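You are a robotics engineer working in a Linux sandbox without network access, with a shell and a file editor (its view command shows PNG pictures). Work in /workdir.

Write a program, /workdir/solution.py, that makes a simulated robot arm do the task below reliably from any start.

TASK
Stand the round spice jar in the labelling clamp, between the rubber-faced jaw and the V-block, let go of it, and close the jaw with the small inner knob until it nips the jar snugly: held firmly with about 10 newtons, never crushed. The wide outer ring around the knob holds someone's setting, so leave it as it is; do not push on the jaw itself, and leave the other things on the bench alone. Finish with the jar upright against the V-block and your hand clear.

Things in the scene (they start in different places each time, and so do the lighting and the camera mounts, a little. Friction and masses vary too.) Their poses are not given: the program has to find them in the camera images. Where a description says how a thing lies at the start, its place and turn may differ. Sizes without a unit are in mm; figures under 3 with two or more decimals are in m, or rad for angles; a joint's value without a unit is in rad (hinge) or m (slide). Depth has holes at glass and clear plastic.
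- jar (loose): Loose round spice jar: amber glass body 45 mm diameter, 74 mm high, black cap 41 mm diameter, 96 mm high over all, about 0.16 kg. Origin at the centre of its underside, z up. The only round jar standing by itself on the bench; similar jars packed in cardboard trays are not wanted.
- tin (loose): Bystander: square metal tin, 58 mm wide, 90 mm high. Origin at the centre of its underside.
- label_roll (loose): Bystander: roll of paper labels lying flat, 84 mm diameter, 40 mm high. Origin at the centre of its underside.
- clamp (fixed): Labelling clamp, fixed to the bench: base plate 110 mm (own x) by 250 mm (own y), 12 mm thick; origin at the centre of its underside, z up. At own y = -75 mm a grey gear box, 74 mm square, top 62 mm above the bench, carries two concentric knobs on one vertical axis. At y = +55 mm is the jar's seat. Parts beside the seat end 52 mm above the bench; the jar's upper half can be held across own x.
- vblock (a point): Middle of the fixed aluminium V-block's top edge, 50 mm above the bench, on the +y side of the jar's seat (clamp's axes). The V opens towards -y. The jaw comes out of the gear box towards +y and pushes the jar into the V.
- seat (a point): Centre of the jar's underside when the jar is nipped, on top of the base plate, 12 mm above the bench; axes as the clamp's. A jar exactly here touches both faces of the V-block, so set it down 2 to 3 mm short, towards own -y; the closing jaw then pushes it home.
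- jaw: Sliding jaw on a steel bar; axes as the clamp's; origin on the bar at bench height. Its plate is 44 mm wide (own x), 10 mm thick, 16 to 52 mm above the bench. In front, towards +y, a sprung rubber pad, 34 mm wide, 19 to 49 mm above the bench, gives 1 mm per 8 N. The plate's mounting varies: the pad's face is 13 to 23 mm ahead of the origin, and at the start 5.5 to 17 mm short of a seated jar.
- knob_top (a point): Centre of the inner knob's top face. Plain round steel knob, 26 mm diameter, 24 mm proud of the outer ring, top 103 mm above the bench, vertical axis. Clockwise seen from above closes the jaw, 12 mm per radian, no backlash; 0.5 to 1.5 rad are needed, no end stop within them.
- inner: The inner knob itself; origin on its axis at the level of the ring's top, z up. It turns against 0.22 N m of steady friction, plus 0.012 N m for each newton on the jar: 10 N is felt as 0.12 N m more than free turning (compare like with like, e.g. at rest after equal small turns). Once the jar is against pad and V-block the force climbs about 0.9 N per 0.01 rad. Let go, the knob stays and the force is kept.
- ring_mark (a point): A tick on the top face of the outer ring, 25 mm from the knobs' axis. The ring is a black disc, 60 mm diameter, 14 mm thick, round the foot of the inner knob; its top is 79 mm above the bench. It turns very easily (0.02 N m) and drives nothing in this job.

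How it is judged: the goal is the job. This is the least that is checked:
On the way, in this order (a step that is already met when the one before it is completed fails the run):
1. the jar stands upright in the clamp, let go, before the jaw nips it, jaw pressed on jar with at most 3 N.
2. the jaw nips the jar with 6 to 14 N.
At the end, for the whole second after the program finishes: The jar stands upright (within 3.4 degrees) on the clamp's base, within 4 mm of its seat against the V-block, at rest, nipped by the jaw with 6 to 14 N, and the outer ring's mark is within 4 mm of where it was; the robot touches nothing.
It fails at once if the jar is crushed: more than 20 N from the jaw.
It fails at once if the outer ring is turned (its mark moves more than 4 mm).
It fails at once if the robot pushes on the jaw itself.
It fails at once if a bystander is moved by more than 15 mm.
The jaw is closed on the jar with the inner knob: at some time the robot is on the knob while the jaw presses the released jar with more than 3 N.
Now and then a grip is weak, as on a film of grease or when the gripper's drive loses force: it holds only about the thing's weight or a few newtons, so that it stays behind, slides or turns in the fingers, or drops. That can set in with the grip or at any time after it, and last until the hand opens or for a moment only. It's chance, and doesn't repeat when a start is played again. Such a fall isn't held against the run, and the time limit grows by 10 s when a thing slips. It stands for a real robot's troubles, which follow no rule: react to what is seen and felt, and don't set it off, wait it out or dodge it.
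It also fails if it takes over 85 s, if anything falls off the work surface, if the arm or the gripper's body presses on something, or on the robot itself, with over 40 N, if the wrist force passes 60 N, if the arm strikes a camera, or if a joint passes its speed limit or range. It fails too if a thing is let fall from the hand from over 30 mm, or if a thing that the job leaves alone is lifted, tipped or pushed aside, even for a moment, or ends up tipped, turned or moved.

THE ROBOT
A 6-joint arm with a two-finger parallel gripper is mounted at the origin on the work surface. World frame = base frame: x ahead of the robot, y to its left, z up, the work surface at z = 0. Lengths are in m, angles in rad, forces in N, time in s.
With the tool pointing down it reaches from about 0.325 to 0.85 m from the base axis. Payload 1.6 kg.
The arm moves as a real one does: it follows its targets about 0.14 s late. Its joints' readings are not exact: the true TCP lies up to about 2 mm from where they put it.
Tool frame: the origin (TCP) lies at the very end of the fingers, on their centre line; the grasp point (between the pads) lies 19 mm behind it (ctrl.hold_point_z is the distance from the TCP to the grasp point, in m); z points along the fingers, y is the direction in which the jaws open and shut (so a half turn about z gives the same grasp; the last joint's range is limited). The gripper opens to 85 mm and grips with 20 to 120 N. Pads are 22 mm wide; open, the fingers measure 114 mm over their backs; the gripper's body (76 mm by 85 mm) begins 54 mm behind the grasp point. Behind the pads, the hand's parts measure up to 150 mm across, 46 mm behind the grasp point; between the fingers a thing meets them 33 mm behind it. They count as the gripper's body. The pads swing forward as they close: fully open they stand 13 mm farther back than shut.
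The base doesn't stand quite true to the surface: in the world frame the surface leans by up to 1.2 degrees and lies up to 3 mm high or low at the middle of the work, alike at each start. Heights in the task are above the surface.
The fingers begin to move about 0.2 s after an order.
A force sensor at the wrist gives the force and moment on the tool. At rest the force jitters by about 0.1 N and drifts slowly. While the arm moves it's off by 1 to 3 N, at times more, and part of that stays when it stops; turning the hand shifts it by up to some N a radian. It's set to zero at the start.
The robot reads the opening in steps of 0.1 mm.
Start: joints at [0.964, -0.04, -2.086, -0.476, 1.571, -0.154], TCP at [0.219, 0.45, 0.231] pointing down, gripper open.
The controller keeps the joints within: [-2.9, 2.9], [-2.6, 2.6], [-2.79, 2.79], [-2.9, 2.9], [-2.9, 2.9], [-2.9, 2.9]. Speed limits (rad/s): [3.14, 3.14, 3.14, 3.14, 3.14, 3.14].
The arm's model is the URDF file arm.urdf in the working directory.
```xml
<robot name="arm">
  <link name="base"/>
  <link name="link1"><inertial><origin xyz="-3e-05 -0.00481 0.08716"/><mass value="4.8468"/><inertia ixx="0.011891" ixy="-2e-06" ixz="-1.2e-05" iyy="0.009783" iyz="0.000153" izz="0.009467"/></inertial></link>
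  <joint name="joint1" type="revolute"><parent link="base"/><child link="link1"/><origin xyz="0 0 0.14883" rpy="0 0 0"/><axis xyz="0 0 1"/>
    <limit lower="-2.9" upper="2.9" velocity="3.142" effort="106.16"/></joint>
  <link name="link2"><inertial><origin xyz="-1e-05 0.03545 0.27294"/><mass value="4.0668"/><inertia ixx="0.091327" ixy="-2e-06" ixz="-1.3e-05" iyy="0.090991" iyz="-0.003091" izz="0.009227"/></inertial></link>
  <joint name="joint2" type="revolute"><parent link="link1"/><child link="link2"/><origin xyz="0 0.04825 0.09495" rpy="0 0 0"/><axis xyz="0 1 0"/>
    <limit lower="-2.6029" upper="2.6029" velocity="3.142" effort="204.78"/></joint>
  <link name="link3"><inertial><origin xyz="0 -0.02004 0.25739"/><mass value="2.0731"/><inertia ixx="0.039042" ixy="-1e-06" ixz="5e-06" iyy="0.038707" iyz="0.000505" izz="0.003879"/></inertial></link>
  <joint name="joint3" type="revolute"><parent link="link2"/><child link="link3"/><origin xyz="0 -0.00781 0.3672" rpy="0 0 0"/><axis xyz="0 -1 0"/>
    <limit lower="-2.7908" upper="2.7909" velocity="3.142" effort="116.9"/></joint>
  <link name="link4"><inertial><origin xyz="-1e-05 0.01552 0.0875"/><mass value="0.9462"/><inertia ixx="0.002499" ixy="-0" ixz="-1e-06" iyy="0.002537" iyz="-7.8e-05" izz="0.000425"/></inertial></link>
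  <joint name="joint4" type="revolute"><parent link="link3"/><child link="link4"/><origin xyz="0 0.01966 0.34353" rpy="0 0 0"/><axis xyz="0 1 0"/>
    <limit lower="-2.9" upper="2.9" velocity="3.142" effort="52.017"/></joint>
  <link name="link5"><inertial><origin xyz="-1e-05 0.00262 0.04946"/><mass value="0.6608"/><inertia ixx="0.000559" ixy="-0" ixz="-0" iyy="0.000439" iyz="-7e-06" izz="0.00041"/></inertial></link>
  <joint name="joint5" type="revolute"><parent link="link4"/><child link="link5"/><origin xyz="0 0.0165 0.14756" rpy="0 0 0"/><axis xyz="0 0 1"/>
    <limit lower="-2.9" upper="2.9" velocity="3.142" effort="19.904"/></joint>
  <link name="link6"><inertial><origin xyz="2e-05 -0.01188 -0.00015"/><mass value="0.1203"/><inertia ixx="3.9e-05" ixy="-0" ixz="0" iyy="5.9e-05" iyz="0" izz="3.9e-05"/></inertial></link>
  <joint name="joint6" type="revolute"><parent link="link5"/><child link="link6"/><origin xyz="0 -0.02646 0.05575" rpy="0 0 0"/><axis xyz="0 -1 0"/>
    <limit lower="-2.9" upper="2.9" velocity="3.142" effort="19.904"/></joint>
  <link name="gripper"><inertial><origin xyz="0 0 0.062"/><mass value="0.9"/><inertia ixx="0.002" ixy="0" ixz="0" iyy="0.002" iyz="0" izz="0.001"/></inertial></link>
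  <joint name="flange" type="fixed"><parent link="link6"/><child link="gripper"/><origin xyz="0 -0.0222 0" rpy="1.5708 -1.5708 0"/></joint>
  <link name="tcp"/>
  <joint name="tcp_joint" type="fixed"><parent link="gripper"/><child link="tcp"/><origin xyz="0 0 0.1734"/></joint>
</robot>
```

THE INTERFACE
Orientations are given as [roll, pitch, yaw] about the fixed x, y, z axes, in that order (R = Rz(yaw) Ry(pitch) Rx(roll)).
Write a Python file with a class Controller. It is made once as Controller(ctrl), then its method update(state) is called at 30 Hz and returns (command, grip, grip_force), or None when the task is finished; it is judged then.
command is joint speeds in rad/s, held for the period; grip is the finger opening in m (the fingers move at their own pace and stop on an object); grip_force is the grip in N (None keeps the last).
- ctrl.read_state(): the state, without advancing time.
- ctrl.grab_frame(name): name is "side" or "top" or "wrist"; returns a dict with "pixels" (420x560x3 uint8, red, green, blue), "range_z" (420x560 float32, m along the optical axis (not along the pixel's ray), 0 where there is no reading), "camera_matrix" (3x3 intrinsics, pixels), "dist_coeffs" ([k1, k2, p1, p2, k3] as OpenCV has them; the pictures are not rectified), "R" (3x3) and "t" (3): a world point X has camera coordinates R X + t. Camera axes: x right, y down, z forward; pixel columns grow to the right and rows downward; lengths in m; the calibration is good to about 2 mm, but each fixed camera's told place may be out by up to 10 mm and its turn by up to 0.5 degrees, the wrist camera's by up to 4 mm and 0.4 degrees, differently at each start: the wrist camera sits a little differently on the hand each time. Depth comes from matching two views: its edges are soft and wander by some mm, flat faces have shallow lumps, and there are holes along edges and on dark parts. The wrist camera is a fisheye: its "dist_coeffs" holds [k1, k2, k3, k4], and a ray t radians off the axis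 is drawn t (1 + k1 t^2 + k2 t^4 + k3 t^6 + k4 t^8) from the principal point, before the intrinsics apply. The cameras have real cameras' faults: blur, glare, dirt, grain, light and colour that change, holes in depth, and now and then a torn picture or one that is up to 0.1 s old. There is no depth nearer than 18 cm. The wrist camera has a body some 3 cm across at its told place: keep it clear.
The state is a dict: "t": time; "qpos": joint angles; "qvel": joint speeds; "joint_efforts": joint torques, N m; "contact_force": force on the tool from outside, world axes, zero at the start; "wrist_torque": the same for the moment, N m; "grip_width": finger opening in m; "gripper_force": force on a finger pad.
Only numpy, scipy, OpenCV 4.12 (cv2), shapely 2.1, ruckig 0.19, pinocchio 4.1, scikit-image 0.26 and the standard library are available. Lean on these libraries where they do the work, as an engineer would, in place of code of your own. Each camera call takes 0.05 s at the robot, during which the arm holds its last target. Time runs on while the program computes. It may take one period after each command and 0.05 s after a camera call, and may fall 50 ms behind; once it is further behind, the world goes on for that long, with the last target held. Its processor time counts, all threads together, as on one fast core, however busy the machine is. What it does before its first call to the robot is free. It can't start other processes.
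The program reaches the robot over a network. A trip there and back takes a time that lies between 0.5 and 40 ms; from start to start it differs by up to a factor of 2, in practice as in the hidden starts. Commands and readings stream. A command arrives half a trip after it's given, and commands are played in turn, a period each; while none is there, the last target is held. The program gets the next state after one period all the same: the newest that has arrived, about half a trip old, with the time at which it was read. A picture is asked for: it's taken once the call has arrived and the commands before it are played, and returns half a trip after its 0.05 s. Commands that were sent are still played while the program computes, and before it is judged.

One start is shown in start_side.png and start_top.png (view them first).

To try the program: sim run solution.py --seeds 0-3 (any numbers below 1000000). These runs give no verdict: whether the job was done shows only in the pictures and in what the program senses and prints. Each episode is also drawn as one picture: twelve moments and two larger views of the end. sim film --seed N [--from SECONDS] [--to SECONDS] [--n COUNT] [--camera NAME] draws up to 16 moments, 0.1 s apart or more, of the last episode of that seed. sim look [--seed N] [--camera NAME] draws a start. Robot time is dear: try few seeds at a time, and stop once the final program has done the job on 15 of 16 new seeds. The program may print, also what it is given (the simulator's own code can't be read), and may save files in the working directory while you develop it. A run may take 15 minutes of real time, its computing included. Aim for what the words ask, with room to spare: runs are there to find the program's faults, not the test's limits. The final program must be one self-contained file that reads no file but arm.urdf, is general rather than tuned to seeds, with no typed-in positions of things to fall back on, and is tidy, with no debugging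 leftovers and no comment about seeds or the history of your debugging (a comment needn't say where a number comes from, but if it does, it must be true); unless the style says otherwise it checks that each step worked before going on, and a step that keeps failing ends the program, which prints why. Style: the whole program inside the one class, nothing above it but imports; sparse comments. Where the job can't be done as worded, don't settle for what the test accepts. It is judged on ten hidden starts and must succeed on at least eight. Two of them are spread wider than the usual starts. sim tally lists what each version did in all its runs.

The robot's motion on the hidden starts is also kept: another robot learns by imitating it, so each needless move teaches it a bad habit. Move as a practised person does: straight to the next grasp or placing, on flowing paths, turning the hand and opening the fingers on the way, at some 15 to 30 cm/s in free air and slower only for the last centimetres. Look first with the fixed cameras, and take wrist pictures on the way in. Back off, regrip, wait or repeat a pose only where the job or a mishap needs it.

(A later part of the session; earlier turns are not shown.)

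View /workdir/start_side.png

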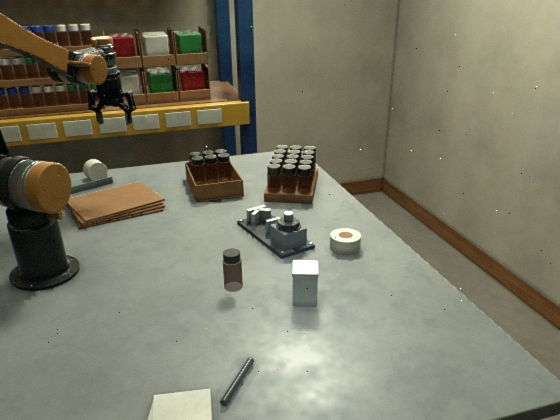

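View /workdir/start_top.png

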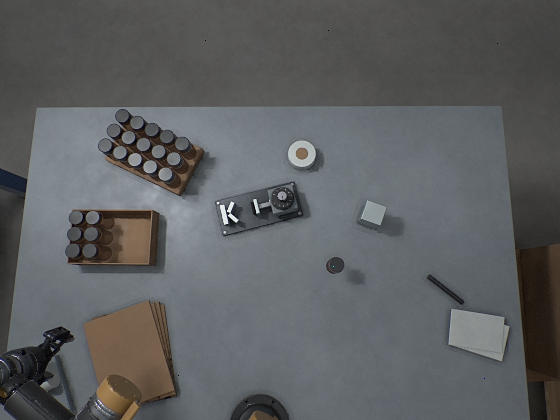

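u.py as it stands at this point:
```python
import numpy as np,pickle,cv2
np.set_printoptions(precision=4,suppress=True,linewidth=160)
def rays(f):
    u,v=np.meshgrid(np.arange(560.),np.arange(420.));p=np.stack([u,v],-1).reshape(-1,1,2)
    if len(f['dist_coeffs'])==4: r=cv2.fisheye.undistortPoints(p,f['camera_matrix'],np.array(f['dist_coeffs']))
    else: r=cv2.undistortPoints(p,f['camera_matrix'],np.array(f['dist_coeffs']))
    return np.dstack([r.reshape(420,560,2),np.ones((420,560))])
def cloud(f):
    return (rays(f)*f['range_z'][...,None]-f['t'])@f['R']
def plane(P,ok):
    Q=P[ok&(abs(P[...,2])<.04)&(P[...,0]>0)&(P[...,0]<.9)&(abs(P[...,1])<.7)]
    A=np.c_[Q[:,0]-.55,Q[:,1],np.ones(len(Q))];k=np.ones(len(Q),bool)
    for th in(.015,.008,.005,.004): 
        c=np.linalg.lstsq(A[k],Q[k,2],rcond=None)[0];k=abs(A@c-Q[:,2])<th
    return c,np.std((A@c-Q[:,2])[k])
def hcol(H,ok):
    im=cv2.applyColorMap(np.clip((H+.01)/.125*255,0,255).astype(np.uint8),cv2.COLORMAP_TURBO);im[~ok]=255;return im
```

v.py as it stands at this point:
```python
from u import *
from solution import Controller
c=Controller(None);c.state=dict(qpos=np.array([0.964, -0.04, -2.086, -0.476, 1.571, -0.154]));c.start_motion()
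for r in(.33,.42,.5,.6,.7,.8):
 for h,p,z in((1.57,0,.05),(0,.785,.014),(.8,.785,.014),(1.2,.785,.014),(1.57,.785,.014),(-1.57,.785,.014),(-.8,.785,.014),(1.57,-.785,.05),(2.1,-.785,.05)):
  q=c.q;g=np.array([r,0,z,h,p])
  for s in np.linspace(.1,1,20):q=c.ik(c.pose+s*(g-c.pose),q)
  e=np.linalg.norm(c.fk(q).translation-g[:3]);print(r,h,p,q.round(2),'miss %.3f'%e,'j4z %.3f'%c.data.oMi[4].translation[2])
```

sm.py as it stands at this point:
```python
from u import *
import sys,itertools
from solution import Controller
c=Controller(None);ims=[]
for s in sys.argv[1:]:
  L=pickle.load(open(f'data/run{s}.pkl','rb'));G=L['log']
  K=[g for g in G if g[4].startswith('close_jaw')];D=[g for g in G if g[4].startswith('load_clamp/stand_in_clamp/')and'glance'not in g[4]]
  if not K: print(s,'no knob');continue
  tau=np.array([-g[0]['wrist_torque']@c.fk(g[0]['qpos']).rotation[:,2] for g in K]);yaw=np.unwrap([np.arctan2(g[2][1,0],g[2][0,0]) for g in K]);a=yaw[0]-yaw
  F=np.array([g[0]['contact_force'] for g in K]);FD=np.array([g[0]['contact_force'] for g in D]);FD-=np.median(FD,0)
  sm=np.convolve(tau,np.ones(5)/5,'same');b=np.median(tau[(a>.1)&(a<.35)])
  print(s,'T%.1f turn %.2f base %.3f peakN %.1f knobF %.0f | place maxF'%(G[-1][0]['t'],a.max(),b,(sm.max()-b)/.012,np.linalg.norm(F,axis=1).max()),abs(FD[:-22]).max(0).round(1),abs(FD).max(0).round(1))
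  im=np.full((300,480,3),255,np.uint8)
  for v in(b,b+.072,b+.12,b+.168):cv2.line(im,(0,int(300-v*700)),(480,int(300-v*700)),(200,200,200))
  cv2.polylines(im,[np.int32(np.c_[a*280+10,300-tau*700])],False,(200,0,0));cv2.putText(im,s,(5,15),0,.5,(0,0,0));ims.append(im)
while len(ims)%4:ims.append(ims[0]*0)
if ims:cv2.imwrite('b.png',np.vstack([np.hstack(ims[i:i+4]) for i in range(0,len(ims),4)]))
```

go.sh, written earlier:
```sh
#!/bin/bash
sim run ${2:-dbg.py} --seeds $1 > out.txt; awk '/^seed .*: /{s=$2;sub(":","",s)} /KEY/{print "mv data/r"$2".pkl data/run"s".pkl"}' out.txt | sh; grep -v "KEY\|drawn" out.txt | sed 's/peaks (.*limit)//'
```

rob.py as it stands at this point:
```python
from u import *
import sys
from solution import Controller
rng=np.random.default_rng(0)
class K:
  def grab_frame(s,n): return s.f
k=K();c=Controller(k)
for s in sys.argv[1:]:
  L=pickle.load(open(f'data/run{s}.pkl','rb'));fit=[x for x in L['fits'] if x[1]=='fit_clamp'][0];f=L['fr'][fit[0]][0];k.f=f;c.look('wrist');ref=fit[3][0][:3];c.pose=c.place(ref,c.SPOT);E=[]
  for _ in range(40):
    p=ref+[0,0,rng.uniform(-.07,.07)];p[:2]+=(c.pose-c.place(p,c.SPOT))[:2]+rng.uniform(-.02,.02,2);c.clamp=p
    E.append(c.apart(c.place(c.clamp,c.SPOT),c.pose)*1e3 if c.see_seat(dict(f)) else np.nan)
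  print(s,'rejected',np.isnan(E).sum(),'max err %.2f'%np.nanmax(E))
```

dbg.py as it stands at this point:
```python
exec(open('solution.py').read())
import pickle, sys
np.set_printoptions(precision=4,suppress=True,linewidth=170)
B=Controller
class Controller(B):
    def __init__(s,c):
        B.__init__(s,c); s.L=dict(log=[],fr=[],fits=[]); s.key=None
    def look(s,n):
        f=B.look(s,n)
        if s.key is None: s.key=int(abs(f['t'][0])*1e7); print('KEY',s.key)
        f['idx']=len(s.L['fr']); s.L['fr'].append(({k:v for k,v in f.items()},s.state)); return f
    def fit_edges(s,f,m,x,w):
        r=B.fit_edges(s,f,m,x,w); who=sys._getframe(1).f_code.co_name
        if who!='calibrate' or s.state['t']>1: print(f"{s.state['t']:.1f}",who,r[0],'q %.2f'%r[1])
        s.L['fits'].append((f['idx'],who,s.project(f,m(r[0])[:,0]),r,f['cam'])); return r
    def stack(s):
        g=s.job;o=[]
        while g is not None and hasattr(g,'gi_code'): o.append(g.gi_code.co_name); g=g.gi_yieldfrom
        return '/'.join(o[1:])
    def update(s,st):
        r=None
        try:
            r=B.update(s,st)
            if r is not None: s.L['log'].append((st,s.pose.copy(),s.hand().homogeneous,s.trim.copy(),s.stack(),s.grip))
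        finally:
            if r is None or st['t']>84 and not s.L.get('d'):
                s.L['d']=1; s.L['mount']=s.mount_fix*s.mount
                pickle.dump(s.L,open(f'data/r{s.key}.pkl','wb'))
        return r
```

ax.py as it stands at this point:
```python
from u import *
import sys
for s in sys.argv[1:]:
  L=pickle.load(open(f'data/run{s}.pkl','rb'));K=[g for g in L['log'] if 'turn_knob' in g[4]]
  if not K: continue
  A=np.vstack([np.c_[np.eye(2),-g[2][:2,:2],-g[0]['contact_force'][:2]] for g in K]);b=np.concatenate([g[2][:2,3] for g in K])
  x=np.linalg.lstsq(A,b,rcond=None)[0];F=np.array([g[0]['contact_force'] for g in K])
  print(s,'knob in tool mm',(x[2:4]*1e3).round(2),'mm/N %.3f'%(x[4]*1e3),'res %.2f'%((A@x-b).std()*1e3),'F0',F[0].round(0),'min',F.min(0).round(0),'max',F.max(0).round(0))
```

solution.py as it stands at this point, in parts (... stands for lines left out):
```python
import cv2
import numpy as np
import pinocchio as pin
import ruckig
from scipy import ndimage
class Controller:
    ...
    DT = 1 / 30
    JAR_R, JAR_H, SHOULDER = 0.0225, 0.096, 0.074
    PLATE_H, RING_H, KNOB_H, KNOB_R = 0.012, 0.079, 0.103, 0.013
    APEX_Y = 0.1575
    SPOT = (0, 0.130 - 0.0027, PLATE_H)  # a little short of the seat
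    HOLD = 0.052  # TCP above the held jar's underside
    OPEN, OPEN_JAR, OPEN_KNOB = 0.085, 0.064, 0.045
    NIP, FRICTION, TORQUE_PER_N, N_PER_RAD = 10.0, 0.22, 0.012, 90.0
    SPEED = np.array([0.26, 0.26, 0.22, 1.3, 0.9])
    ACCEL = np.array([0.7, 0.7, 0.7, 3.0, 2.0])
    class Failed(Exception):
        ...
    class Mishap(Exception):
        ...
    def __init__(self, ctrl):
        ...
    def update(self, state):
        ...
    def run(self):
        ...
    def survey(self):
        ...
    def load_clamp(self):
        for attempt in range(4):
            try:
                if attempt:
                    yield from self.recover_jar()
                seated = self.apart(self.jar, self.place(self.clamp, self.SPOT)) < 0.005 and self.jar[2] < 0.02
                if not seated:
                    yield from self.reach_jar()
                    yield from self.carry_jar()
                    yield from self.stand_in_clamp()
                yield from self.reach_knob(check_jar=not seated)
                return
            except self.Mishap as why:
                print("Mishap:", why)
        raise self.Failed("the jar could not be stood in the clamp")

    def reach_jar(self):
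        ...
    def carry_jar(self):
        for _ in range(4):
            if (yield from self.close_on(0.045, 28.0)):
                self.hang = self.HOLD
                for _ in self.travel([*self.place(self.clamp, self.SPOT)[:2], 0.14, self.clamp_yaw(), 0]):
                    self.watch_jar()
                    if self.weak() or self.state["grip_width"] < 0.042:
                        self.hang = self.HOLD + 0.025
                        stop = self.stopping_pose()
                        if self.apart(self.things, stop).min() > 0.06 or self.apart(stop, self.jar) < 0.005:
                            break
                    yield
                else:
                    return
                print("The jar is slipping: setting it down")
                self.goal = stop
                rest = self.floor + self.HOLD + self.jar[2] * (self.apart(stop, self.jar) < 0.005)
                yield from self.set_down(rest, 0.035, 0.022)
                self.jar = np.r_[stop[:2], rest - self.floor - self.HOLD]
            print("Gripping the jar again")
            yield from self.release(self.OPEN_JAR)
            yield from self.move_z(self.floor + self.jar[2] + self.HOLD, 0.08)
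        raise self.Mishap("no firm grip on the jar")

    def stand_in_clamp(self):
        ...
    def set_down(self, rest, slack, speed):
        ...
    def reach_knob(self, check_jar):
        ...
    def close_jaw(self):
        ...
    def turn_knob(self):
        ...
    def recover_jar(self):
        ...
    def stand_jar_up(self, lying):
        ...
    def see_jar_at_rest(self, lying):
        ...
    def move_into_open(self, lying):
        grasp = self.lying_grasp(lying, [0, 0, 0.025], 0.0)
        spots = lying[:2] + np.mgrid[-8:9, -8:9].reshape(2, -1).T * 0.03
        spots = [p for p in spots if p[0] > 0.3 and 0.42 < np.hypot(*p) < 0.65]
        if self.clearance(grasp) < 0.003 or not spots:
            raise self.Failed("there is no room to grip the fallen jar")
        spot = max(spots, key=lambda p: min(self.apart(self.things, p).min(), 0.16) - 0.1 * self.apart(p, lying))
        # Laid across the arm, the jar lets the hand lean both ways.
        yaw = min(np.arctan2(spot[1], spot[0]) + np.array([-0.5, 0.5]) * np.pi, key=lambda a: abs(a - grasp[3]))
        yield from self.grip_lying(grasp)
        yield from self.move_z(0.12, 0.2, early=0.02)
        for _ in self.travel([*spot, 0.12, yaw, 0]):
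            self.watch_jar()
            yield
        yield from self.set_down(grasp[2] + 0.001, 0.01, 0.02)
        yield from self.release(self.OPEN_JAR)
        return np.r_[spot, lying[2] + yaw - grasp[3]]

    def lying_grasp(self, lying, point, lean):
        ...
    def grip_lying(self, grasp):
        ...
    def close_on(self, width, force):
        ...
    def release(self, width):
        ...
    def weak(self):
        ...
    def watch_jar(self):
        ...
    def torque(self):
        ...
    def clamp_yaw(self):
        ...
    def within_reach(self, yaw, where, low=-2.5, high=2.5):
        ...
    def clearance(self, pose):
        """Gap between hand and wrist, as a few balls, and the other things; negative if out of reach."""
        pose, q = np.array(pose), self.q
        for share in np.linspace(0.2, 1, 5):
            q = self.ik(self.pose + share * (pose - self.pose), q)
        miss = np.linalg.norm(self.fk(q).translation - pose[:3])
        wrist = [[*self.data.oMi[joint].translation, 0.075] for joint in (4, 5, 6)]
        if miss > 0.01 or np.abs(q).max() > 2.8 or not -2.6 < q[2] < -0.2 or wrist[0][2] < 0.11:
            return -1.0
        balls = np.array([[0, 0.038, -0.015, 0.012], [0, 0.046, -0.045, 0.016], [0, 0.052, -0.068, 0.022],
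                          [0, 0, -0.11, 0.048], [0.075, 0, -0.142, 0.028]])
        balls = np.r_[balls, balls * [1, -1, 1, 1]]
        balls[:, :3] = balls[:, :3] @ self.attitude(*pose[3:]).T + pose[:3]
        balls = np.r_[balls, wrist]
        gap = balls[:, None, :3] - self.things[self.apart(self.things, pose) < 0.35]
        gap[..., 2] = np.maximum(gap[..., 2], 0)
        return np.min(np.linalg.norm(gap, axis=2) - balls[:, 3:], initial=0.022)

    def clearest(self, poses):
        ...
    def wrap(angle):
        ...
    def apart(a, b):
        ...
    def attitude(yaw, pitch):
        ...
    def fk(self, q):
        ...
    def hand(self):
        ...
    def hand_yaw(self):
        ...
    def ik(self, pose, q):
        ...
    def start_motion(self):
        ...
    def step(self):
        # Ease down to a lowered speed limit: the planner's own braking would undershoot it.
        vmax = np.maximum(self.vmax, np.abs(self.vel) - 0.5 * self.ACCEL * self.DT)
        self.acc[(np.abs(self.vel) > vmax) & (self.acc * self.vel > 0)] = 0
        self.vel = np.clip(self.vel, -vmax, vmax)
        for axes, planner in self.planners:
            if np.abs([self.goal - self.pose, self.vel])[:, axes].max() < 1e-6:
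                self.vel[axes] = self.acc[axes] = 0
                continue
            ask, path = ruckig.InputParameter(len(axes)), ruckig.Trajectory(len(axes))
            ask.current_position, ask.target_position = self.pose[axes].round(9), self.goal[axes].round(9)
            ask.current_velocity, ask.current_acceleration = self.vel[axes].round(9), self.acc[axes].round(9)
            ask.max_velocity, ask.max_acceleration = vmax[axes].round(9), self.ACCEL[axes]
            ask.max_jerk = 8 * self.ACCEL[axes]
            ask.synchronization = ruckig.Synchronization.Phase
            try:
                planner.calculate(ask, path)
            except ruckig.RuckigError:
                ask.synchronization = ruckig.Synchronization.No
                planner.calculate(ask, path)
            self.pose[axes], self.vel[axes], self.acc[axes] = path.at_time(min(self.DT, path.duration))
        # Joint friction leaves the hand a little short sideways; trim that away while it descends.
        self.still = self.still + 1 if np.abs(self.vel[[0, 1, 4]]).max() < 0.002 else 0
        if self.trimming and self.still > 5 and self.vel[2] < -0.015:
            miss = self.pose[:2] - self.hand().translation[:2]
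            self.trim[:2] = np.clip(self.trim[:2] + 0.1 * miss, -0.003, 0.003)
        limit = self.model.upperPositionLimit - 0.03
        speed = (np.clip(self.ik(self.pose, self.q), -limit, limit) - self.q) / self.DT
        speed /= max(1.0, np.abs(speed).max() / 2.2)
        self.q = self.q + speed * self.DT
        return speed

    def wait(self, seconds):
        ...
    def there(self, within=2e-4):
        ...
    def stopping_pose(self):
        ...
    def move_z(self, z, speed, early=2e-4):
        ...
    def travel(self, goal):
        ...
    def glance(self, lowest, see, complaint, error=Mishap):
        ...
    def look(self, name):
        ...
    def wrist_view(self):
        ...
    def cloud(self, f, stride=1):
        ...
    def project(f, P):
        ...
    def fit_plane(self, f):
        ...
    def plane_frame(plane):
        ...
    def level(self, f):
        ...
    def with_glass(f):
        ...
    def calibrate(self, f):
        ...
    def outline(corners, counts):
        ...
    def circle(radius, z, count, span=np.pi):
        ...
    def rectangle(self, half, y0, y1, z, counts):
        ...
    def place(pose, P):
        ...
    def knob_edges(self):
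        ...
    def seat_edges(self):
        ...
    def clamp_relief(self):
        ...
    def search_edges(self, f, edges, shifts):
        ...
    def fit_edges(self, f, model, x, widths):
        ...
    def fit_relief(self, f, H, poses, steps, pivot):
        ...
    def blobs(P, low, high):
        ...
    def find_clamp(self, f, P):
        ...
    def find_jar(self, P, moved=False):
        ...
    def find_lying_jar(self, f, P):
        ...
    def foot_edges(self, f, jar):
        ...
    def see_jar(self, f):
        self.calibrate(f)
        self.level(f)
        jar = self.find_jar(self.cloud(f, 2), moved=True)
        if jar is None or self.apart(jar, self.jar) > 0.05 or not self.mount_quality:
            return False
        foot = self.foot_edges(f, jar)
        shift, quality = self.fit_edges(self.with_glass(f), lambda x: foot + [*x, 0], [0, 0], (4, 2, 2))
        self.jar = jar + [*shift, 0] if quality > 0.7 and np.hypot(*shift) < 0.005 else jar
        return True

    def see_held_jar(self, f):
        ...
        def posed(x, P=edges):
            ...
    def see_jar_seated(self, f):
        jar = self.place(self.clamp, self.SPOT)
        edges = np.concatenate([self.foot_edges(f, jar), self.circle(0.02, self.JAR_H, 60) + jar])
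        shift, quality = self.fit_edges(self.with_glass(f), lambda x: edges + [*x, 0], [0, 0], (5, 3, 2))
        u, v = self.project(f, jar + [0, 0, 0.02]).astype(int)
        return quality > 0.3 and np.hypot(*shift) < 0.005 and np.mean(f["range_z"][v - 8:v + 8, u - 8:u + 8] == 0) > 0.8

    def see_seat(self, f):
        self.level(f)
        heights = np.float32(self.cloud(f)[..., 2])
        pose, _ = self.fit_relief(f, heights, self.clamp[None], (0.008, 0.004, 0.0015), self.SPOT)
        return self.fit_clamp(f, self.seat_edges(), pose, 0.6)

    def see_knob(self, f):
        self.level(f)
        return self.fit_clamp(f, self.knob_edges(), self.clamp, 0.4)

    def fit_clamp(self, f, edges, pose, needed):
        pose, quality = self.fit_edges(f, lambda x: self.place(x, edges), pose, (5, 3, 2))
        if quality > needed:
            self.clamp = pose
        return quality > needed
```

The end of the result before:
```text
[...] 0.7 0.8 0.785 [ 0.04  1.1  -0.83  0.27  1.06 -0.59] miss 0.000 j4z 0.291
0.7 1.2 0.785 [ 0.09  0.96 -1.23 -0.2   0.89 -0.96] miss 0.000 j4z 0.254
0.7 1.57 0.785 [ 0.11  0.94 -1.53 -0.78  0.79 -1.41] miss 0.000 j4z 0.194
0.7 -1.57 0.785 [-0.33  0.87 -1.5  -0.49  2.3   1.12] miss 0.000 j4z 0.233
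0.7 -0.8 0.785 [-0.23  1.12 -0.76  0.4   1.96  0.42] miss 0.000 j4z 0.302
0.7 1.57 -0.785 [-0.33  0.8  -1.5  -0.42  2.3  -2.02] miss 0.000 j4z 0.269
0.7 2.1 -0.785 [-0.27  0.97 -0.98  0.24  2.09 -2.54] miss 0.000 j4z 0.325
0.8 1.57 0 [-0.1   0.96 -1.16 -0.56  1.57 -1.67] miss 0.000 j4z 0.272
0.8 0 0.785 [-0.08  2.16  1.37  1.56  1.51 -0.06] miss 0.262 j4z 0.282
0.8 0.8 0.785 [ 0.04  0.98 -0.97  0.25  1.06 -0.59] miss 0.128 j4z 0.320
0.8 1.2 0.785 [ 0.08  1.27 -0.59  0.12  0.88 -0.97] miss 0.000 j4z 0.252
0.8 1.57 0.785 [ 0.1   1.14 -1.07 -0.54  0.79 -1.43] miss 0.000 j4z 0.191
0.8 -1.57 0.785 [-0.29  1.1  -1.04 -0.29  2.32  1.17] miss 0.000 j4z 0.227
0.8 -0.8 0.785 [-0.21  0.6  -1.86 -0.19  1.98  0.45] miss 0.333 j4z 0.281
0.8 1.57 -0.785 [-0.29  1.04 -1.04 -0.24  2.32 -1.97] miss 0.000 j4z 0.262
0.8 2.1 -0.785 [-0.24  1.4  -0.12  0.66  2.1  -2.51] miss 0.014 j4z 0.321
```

```bash
cd /workdir; sed -i 's/translation, 0.075\] for joint in (4, 5, 6)\]/translation, r] for joint, r in ((4, 0.07), (5, 0.045), (6, 0.045))]/; s/not -2.6 < q\[2\]/not -2.77 < q[2]/; s/upperPositionLimit - 0.03/upperPositionLimit - 0.015/; s/min(), 0.16) - 0.1/min(), 0.2) - 0.1/' solution.py; echo "{1232625:'drop27',1343419:'drop28'}" > modes.txt; ./go.sh 4,7 inj.py; cp $(grep drawn out.txt | tail -1| awk '{print $NF}') a.png
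```

View /workdir/a.png

```text
seed 4: ran (38.9 s)
  : {'wrist_N': 12.64, 'joint_speed': 0.45}
  printed:
    4.0 calibrate [ 0.0001 -0.     -0.0001] q 0.99
    4.0 see_jar [ 0.     -0.0026] q 1.00
    Mishap: the jar slipped out of the fingers
    The jar has fallen over: standing it up
    21.1 calibrate [-0. -0.  0.] q 0.99
    21.1 see_jar [ 0.0002 -0.0025] q 1.00
    25.7 fit_clamp [ 0.5028  0.0379 -0.3642] q 0.97
    25.7 see_held_jar [0.0001] q 0.96
    30.1 fit_clamp [ 0.5014  0.038  -0.3687] q 0.64
    30.1 see_jar_seated [-0.0002  0.0007] q 0.87
    Jar nipped with about 9.8 N after 1.04 rad
seed 7: ran (50.1 s, 0.06 s of it while the program computed)
  : {'wrist_N': 14.61, 'joint_speed': 0.61}
  printed:
    4.5 calibrate [-0.      0.0001  0.0006] q 0.91
    4.5 see_jar [-0.0004 -0.0027] q 1.00
    The jar is slipping: setting it down
    Mishap: the jar slipped out of the fingers
    The jar has fallen over: standing it up
    33.0 calibrate [ 0.0001 -0.0001 -0.0004] q 0.99
    33.0 see_jar [-0.0006 -0.0024] q 1.00
    38.0 fit_clamp [ 0.5568  0.0671 -0.2333] q 0.95
    38.0 see_held_jar [0.0005] q 0.91
    42.6 fit_clamp [ 0.5554  0.0673 -0.2331] q 0.65
    42.6 see_jar_seated [0.0005 0.0008] q 0.88
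    Jar nipped with about 9.6 N after 0.69 rad
2 run
```

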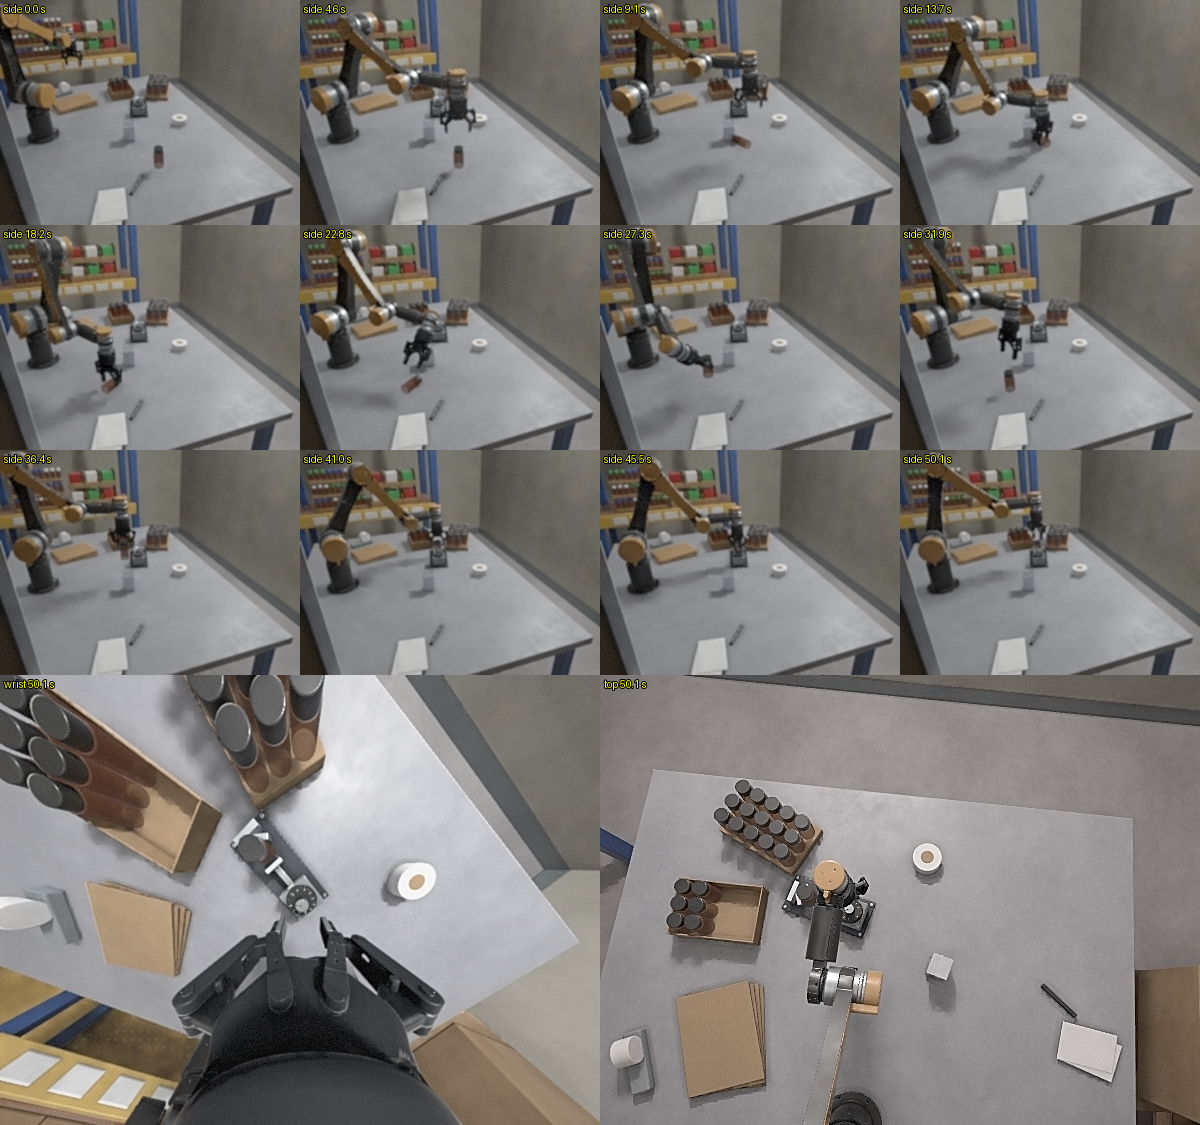

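```bash
cd /workdir; cat > edit.py <<'E'
s=open('solution.py').read()
def between(a,b,new):
    global s
    i=s.index(a);j=s.index(b,i) if b else len(s);s=s[:i]+new+s[j:]
def rep(a,b):
    global s
    assert s.count(a)==1,(a,s.count(a));s=s.replace(a,b)
between("    def see_seat",None,'''    def see_seat(self, f):
        return self.fit_clamp(f, self.seat_edges(), self.SPOT, 0.55)

    def see_knob(self, f):
        return self.fit_clamp(f, self.knob_edges(), (0, 0, 0), 0.35)

    def fit_clamp(self, f, edges, pivot, needed):
        self.level(f)
        heights = np.float32(self.cloud(f)[..., 2])
        pose, _ = self.fit_relief(f, heights, self.clamp[None], (0.008, 0.004, 0.0015), pivot)
        pose, quality = self.fit_edges(f, lambda x: self.place(x, edges), pose, (5, 3, 2))
        if quality > needed:
            self.clamp = pose
        return quality > needed
''')
rep("[0, 0], (4, 2, 2))","[0, 0], (6, 3, 2))")
rep("quality > 0.7 and np.hypot(*shift) < 0.005","quality > 0.7 and np.hypot(*shift) < 0.012")
open('solution.py','w').write(s)
E
python3 edit.py
cat >> rob.py <<'E'
  fit=[x for x in L['fits'] if x[1]=='fit_clamp'][-1];f=L['fr'][fit[0]][0];ref=fit[3][0][:3];c.pose=ref;E=[]
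  for _ in range(30):
    c.clamp=ref+rng.uniform(-1,1,3)*[.015,.015,.05];E.append(c.apart(c.clamp,ref)*1e3 if c.see_knob(dict(f)) else np.nan)
  print('   knob rejected',np.isnan(E).sum(),'max err %.2f'%np.nanmax(E))
E
python3 rob.py 0 1 2 3 4 7
cat > v.py <<'E'
from u import *
from solution import Controller
class K:
  def grab_frame(s,n): return s.f
k=K();c=Controller(k);o=c.fit_relief
def fr(*a):
  r=o(*a);c.cost=r[1];return r
c.fit_relief=fr
for i in range(8):
  d=pickle.load(open(f'data/s{i}.pkl','rb'))
  for n in('top','side'):
    out=[]
    for k.f in d[n]:
      f=c.look(n);c.level(f);P=c.cloud(f);j=c.find_jar(P);out.append(j)
      if j is not None:
        Q=P.copy();Q[c.apart(Q,j)<.04,2]=0;w=c.find_jar(Q)
        if w is not None: out.append(('FALSE',w))
    print(i,n,*out,*((c.find_clamp(f,P),round(c.cost,4)) if n=='top' else ()))
E
python3 v.py
```

```text
0 rejected 0 max err 0.01
   knob rejected 0 max err 0.14
1 rejected 0 max err 0.01
   knob rejected 0 max err 0.03
2 rejected 0 max err 0.01
   knob rejected 0 max err 0.13
3 rejected 0 max err 0.04
   knob rejected 0 max err 0.10
4 rejected 0 max err 0.01
   knob rejected 0 max err 1.25
7 rejected 0 max err 0.01
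   knob rejected 0 max err 7.08
0 top [ 0.6338 -0.2818  0.    ] [ 0.6345 -0.2813  0.    ] [ 0.6338 -0.2817  0.    ] [ 0.46    0.064  -0.4266] 0.0062
0 side [ 0.6247 -0.2911  0.    ] [ 0.6257 -0.2943  0.    ] [ 0.6234 -0.2918  0.    ]
1 top [ 0.6167 -0.2747  0.    ] [ 0.6161 -0.2734  0.    ] [ 0.6162 -0.2728  0.    ] [ 0.6838 -0.0192  0.3884] 0.0067
1 side [ 0.6303 -0.3019  0.    ] [ 0.6301 -0.2995  0.    ] [ 0.6302 -0.2994  0.    ]
2 top [ 0.5832 -0.2769  0.    ] [ 0.5828 -0.2755  0.    ] [ 0.5837 -0.2749  0.    ] [ 0.5028  0.0163 -0.3616] 0.006
2 side [ 0.5812 -0.2767  0.    ] [ 0.5827 -0.2777  0.    ] [ 0.5817 -0.2787  0.    ]
3 top [ 0.5641 -0.2642  0.    ] [ 0.5633 -0.2637  0.    ] [ 0.5643 -0.2651  0.    ] [0.5283 0.0577 0.0734] 0.0062
3 side [ 0.5641 -0.264   0.    ] ('FALSE', array([0.1356, 0.583 , 0.    ])) [ 0.5635 -0.2626  0.    ] [ 0.566  -0.2645  0.    ]
4 top [ 0.5157 -0.3294  0.    ] [ 0.516  -0.3286  0.    ] [ 0.5161 -0.33    0.    ] [ 0.4986  0.038  -0.3766] 0.0066
4 side [ 0.5204 -0.3389  0.    ] [ 0.5196 -0.3397  0.    ] [ 0.5187 -0.3402  0.    ]
5 top [ 0.4936 -0.1111  0.    ] [ 0.4927 -0.1103  0.    ] [ 0.4932 -0.1099  0.    ] [ 0.6206 -0.0654 -0.1966] 0.0062
5 side [ 0.4919 -0.1109  0.    ] [ 0.4928 -0.1113  0.    ] [ 0.4911 -0.1096  0.    ]
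6 top [ 0.5761 -0.1745  0.    ] [ 0.5755 -0.1765  0.    ] [ 0.5762 -0.1743  0.    ] [ 0.6398 -0.078  -0.1216] 0.0064
6 side [ 0.5884 -0.1678  0.    ] None [ 0.5876 -0.1655  0.    ]
7 top [ 0.502  -0.4464  0.    ] [ 0.5015 -0.4459  0.    ] [ 0.5002 -0.4479  0.    ] [ 0.555   0.0659 -0.2416] 0.0068
7 side [ 0.4894 -0.4501  0.    ] [ 0.4918 -0.45    0.    ] [ 0.4938 -0.4483  0.    ]
```

```bash
cd /workdir; python3 - <<'E'
s=open('solution.py').read()
s=s.replace(", self.SPOT, 0.55)",", self.SPOT)").replace("(0, 0, 0), 0.35)","(0, 0, 0))").replace("pivot, needed):","pivot):")
s=s.replace('''        if quality > needed:
            self.clamp = pose
        return quality > needed
''','''        found = quality > (0.35 if self.apart(pose, self.clamp) < 0.003 else 0.55)
        if found:
            self.clamp = pose
        return found
''')
open('solution.py','w').write(s)
d=open('dbg.py').read()
d=d.replace("                s.L['d']=1;","""                if r is None:
                    for n in ('top','top','top','top','side'): s.L['end_'+n]=B.look(s,n)
                    s.L['end']=B.look(s,'wrist'); s.L['clamp']=s.clamp
                s.L['d']=1;""")
open('dbg.py','w').write(d)
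E
python3 rob.py 1 4 7
cat > fin.py <<'E'
from u import *
import sys
from solution import Controller
class K:
  def grab_frame(s,n): return s.f
k=K();c=Controller(k);ims=[];dif=[]
def ticks(f,cl):
  a=np.linspace(0,2*np.pi,720,endpoint=False);r=np.linspace(.023,.027,5)[:,None]
  P=c.place(cl,np.dstack([r*np.cos(a),r*np.sin(a),0*r*a+.079]));g=cv2.remap(np.float32(f['pixels'].mean(2)),np.float32(c.project(f,P)),None,1).mean(0)
  e=f['cam'].inverse().translation[:2]-cl[:2];w=np.cos(a+cl[2]-np.arctan2(e[1],e[0]))>-.5
  return np.angle((((g-g[w].mean())*w)*np.exp(12j*a)).sum())
for s in sys.argv[1:]:
  L=pickle.load(open(f'data/run{s}.pkl','rb'));f=k.f=L['end'];c.look('wrist');c.clamp=c.pose=L['clamp']
  f0=dict([x for x,_ in L['fr'] if x['name']=='wrist'][-1]);c.level(f0);t0=ticks(f0,c.clamp)
  c.level(f);E=c.knob_edges();cl,q=c.fit_edges(f,lambda x:c.place(x,E),c.clamp,(4,3,2));t1=ticks(f,cl)
  E=c.circle(.02,.108,60)+[0,.13,0];x,q2=c.fit_edges(f,lambda x:c.place(cl,E+[*x,0]),[0,0],(3,2))
  print(s,'ring mm %.1f'%(c.wrap(t1-t0)/12*25),'cap off seat',(x*1e3).round(1),'q %.2f %.2f'%(q,q2))
  g=np.mgrid[.21:-.06:-.0007,-.08:.08:.0007];im=cv2.remap(f['pixels'],np.float32(c.project(f,c.place(cl,np.dstack([g[1],g[0],g[0]*0+.07])))),None,cv2.INTER_CUBIC)[...,::-1];im=np.uint8(255*(im/255)**.7).copy()
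  cv2.putText(im,s,(5,20),0,.7,(0,255,255),2);ims.append(im)
  a,b=[np.float32(x['pixels'].mean(2)) for x in (L['fr'][0][0],L['end_top'])];a*=110/np.median(a);b*=110/np.median(b);dif.append(np.uint8(np.dstack([b,b,a]).clip(0,255))[70:380,30:510])
g=lambda I,n:np.vstack([np.hstack((I+[I[0]*0]*n)[i:i+n]) for i in range(0,len(I),n)])
cv2.imwrite('c.png',g(ims,8));cv2.imwrite('d.png',g(dif,4))
E
./go.sh 100-107 | grep -v calibrate; S=$(seq 100 107); python3 sm.py $S; python3 ax.py $S; python3 fin.py $S
```

View /workdir/c.png

View /workdir/b.png

View /workdir/d.png

```text
1 rejected 0 max err 0.02
   knob rejected 30 max err nan
4 rejected 0 max err 0.01
   knob rejected 0 max err 1.20
7 rejected 0 max err 0.01
   knob rejected 1 max err 0.35
seed 100: ran (21.26 s, 0.07 s of it while the program computed)
  : {'wrist_N': 21.52, 'joint_speed': 0.19}
  printed:
    3.5 see_jar [-0.     -0.0019] q 1.00
    7.0 fit_clamp [ 0.5361  0.0164 -0.4079] q 0.90
    7.0 see_held_jar [-0.0001] q 0.89
    11.7 fit_clamp [ 0.5355  0.0154 -0.4078] q 0.62
    11.7 see_jar_seated [0.0013 0.0023] q 0.81
    Jar nipped with about 9.6 N after 1.04 rad
seed 101: ran (22.46 s)
  : {'wrist_N': 13.07, 'joint_speed': 0.26}
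  printed:
    3.9 see_jar [ 0.0001 -0.0023] q 1.00
    8.1 fit_clamp [0.6425 0.0055 0.0897] q 0.90
    8.1 see_held_jar [-0.0005] q 1.00
    12.7 fit_clamp [0.6423 0.0044 0.0958] q 0.68
    12.7 see_jar_seated [-0.0005  0.0016] q 0.78
    Jar nipped with about 9.8 N after 1.17 rad
seed 102: ran (20.87 s, 0.06 s of it while the program computed)
  : {'wrist_N': 28.36, 'joint_speed': 0.25}
  printed:
    3.9 see_jar [ 0.0001 -0.0017] q 1.00
    8.5 fit_clamp [ 0.5201  0.0454 -0.1703] q 0.91
    8.5 see_held_jar [0.0012] q 0.94
    12.3 fit_clamp [ 0.5187  0.0443 -0.1709] q 0.65
    12.3 see_jar_seated [0.0005 0.0008] q 0.81
    Jar nipped with about 9.7 N after 0.89 rad
seed 103: ran (20.59 s, 0.07 s of it while the program computed)
  : {'wrist_N': 27.64, 'joint_speed': 0.31}
  printed:
    3.8 see_jar [ 0.0018 -0.0026] q 1.00
    7.7 fit_clamp [ 0.49   -0.0998  0.3294] q 0.90
    7.7 see_held_jar [0.0009] q 0.78
    12.3 fit_clamp [ 0.4896 -0.1001  0.3339] q 0.67
    12.3 see_jar_seated [0.0005 0.0004] q 0.79
    Jar nipped with about 9.7 N after 0.89 rad
seed 104: ran (20.91 s, 0.06 s of it while the program computed)
  : {'wrist_N': 39.74, 'joint_speed': 0.3}
  printed:
    3.4 see_jar [ 0.0005 -0.0022] q 1.00
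    7.3 fit_clamp [ 0.5348  0.0014 -0.3317] q 0.94
    7.3 see_held_jar [-0.002] q 0.95
    11.8 fit_clamp [ 0.5344  0.0004 -0.3285] q 0.63
    11.8 see_jar_seated [0.0009 0.0022] q 0.73
    Jar nipped with about 9.6 N after 0.98 rad
seed 105: ran (22.6 s, 0.05 s of it while the program computed)
  : {'wrist_N': 15.08, 'joint_speed': 0.26}
  printed:
    4.4 see_jar [-0.0001 -0.003 ] q 1.00
    9.4 fit_clamp [0.5443 0.0464 0.0223] q 0.91
    9.4 see_held_jar [-0.0004] q 0.91
    14.0 fit_clamp [0.5425 0.0458 0.0452] q 0.60
    14.0 see_jar_seated [0.0032 0.002 ] q 0.87
    Jar nipped with about 9.7 N after 0.85 rad
seed 106: ran (21.42 s)
  : {'wrist_N': 10.72, 'joint_speed': 0.3}
  printed:
    4.0 see_jar [-0.0003 -0.0022] q 1.00
    8.3 fit_clamp [ 0.6885 -0.0788 -0.0274] q 0.98
    8.3 see_held_jar [-0.0011] q 0.93
    12.7 fit_clamp [ 0.6884 -0.079  -0.0236] q 0.65
    12.7 see_jar_seated [-0.0001  0.0009] q 0.82
    Jar nipped with about 9.7 N after 0.92 rad
seed 107: ran (23.03 s, 0.08 s of it while the program computed)
  : {'wrist_N': 12.58, 'joint_speed': 0.26}
  printed:
    4.0 see_jar [ 0.0001 -0.0016] q 1.00
    8.0 fit_clamp [ 0.495  -0.0228  0.2282] q 0.92
    8.0 see_held_jar [-0.001] q 0.91
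    12.6 fit_clamp [ 0.4936 -0.0228  0.2322] q 0.64
    12.6 see_jar_seated [ 0.0001 -0.0008] q 0.73
    The knob is slipping: gripping it again
    Jar nipped with about 9.7 N after 0.82 rad
8 run
100 T19.6 turn 1.04 base 0.224 peakN 9.6 knobF 23 | place maxF [0.6 0.8 0.6] [1.8 0.8 8.6]
101 T20.8 turn 1.18 base 0.244 peakN 9.4 knobF 13 | place maxF [0.5 0.7 1.1] [1.2 0.7 8.2]
102 T19.2 turn 0.89 base 0.226 peakN 10.0 knobF 29 | place maxF [0.6 0.8 0.9] [ 2.2  0.8 14.3]
103 T18.9 turn 0.90 base 0.227 peakN 9.6 knobF 28 | place maxF [0.8 0.9 1. ] [ 1.5  0.9 10.2]
104 T19.3 turn 0.98 base 0.225 peakN 9.6 knobF 44 | place maxF [0.7 0.7 0.8] [1.2 0.7 8.2]
105 T21.0 turn 0.85 base 0.224 peakN 9.9 knobF 15 | place maxF [1.5 0.8 0.7] [1.6 0.8 9.1]
106 T19.8 turn 0.93 base 0.233 peakN 9.8 knobF 11 | place maxF [0.7 0.8 0.9] [1.3 0.8 7.8]
107 T21.4 turn 0.83 base 0.266 peakN 10.3 knobF 15 | place maxF [0.6 0.6 0.8] [2.  0.6 9.9]
100 knob in tool mm [0.46 0.02] mm/N 0.015 res 0.00 F0 [-14.  -0.  17.] min [-14.  -0.   6.] max [-4.  1. 17.]
101 knob in tool mm [1.01 0.07] mm/N 0.013 res 0.00 F0 [ 2. -0.  4.] min [-3. -0.  4.] max [ 2.  1. 13.]
102 knob in tool mm [1.05 0.01] mm/N 0.014 res 0.00 F0 [-19.  -0.  22.] min [-19.  -1.   6.] max [-5.  0. 22.]
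103 knob in tool mm [0.11 0.01] mm/N 0.014 res 0.00 F0 [-17.   4.  21.] min [-17.  -0.   5.] max [-3.  4. 21.]
104 knob in tool mm [0.46 0.05] mm/N 0.015 res 0.00 F0 [-27.  -0.  30.] min [-27.  -0.   5.] max [-4.  1. 30.]
105 knob in tool mm [0.56 0.01] mm/N 0.012 res 0.00 F0 [-5. -0.  9.] min [-10.  -1.   6.] max [-4.  0. 12.]
106 knob in tool mm [-0.67  0.14] mm/N 0.012 res 0.00 F0 [ 7. -2.  1.] min [ 6. -3. -1.] max [11. -1.  2.]
107 knob in tool mm [-1.42 -0.31] mm/N 0.015 res 0.08 F0 [3. 0. 4.] min [ 3. -2. -4.] max [13.  0.  4.]
100 ring mm 0.7 cap off seat [-1.   0.8] q 0.38 0.88
101 ring mm 0.4 cap off seat [-0.6  0.5] q 0.61 0.88
102 ring mm -0.0 cap off seat [-0.7  0.2] q 0.65 0.70
103 ring mm -0.4 cap off seat [ 1.2 -0.5] q 0.54 0.80
104 ring mm 0.1 cap off seat [-1.5 -0.3] q 0.59 0.80
105 ring mm 0.8 cap off seat [-0.5  0.7] q 0.54 0.77
106 ring mm 0.3 cap off seat [0.2 0.3] q 0.53 0.78
107 ring mm 0.3 cap off seat [-0.5 -0.9] q 0.62 0.80
/workdir/rob.py:17: RuntimeWarning: All-NaN axis encountered
  print('   knob rejected',np.isnan(E).sum(),'max err %.2f'%np.nanmax(E))
```

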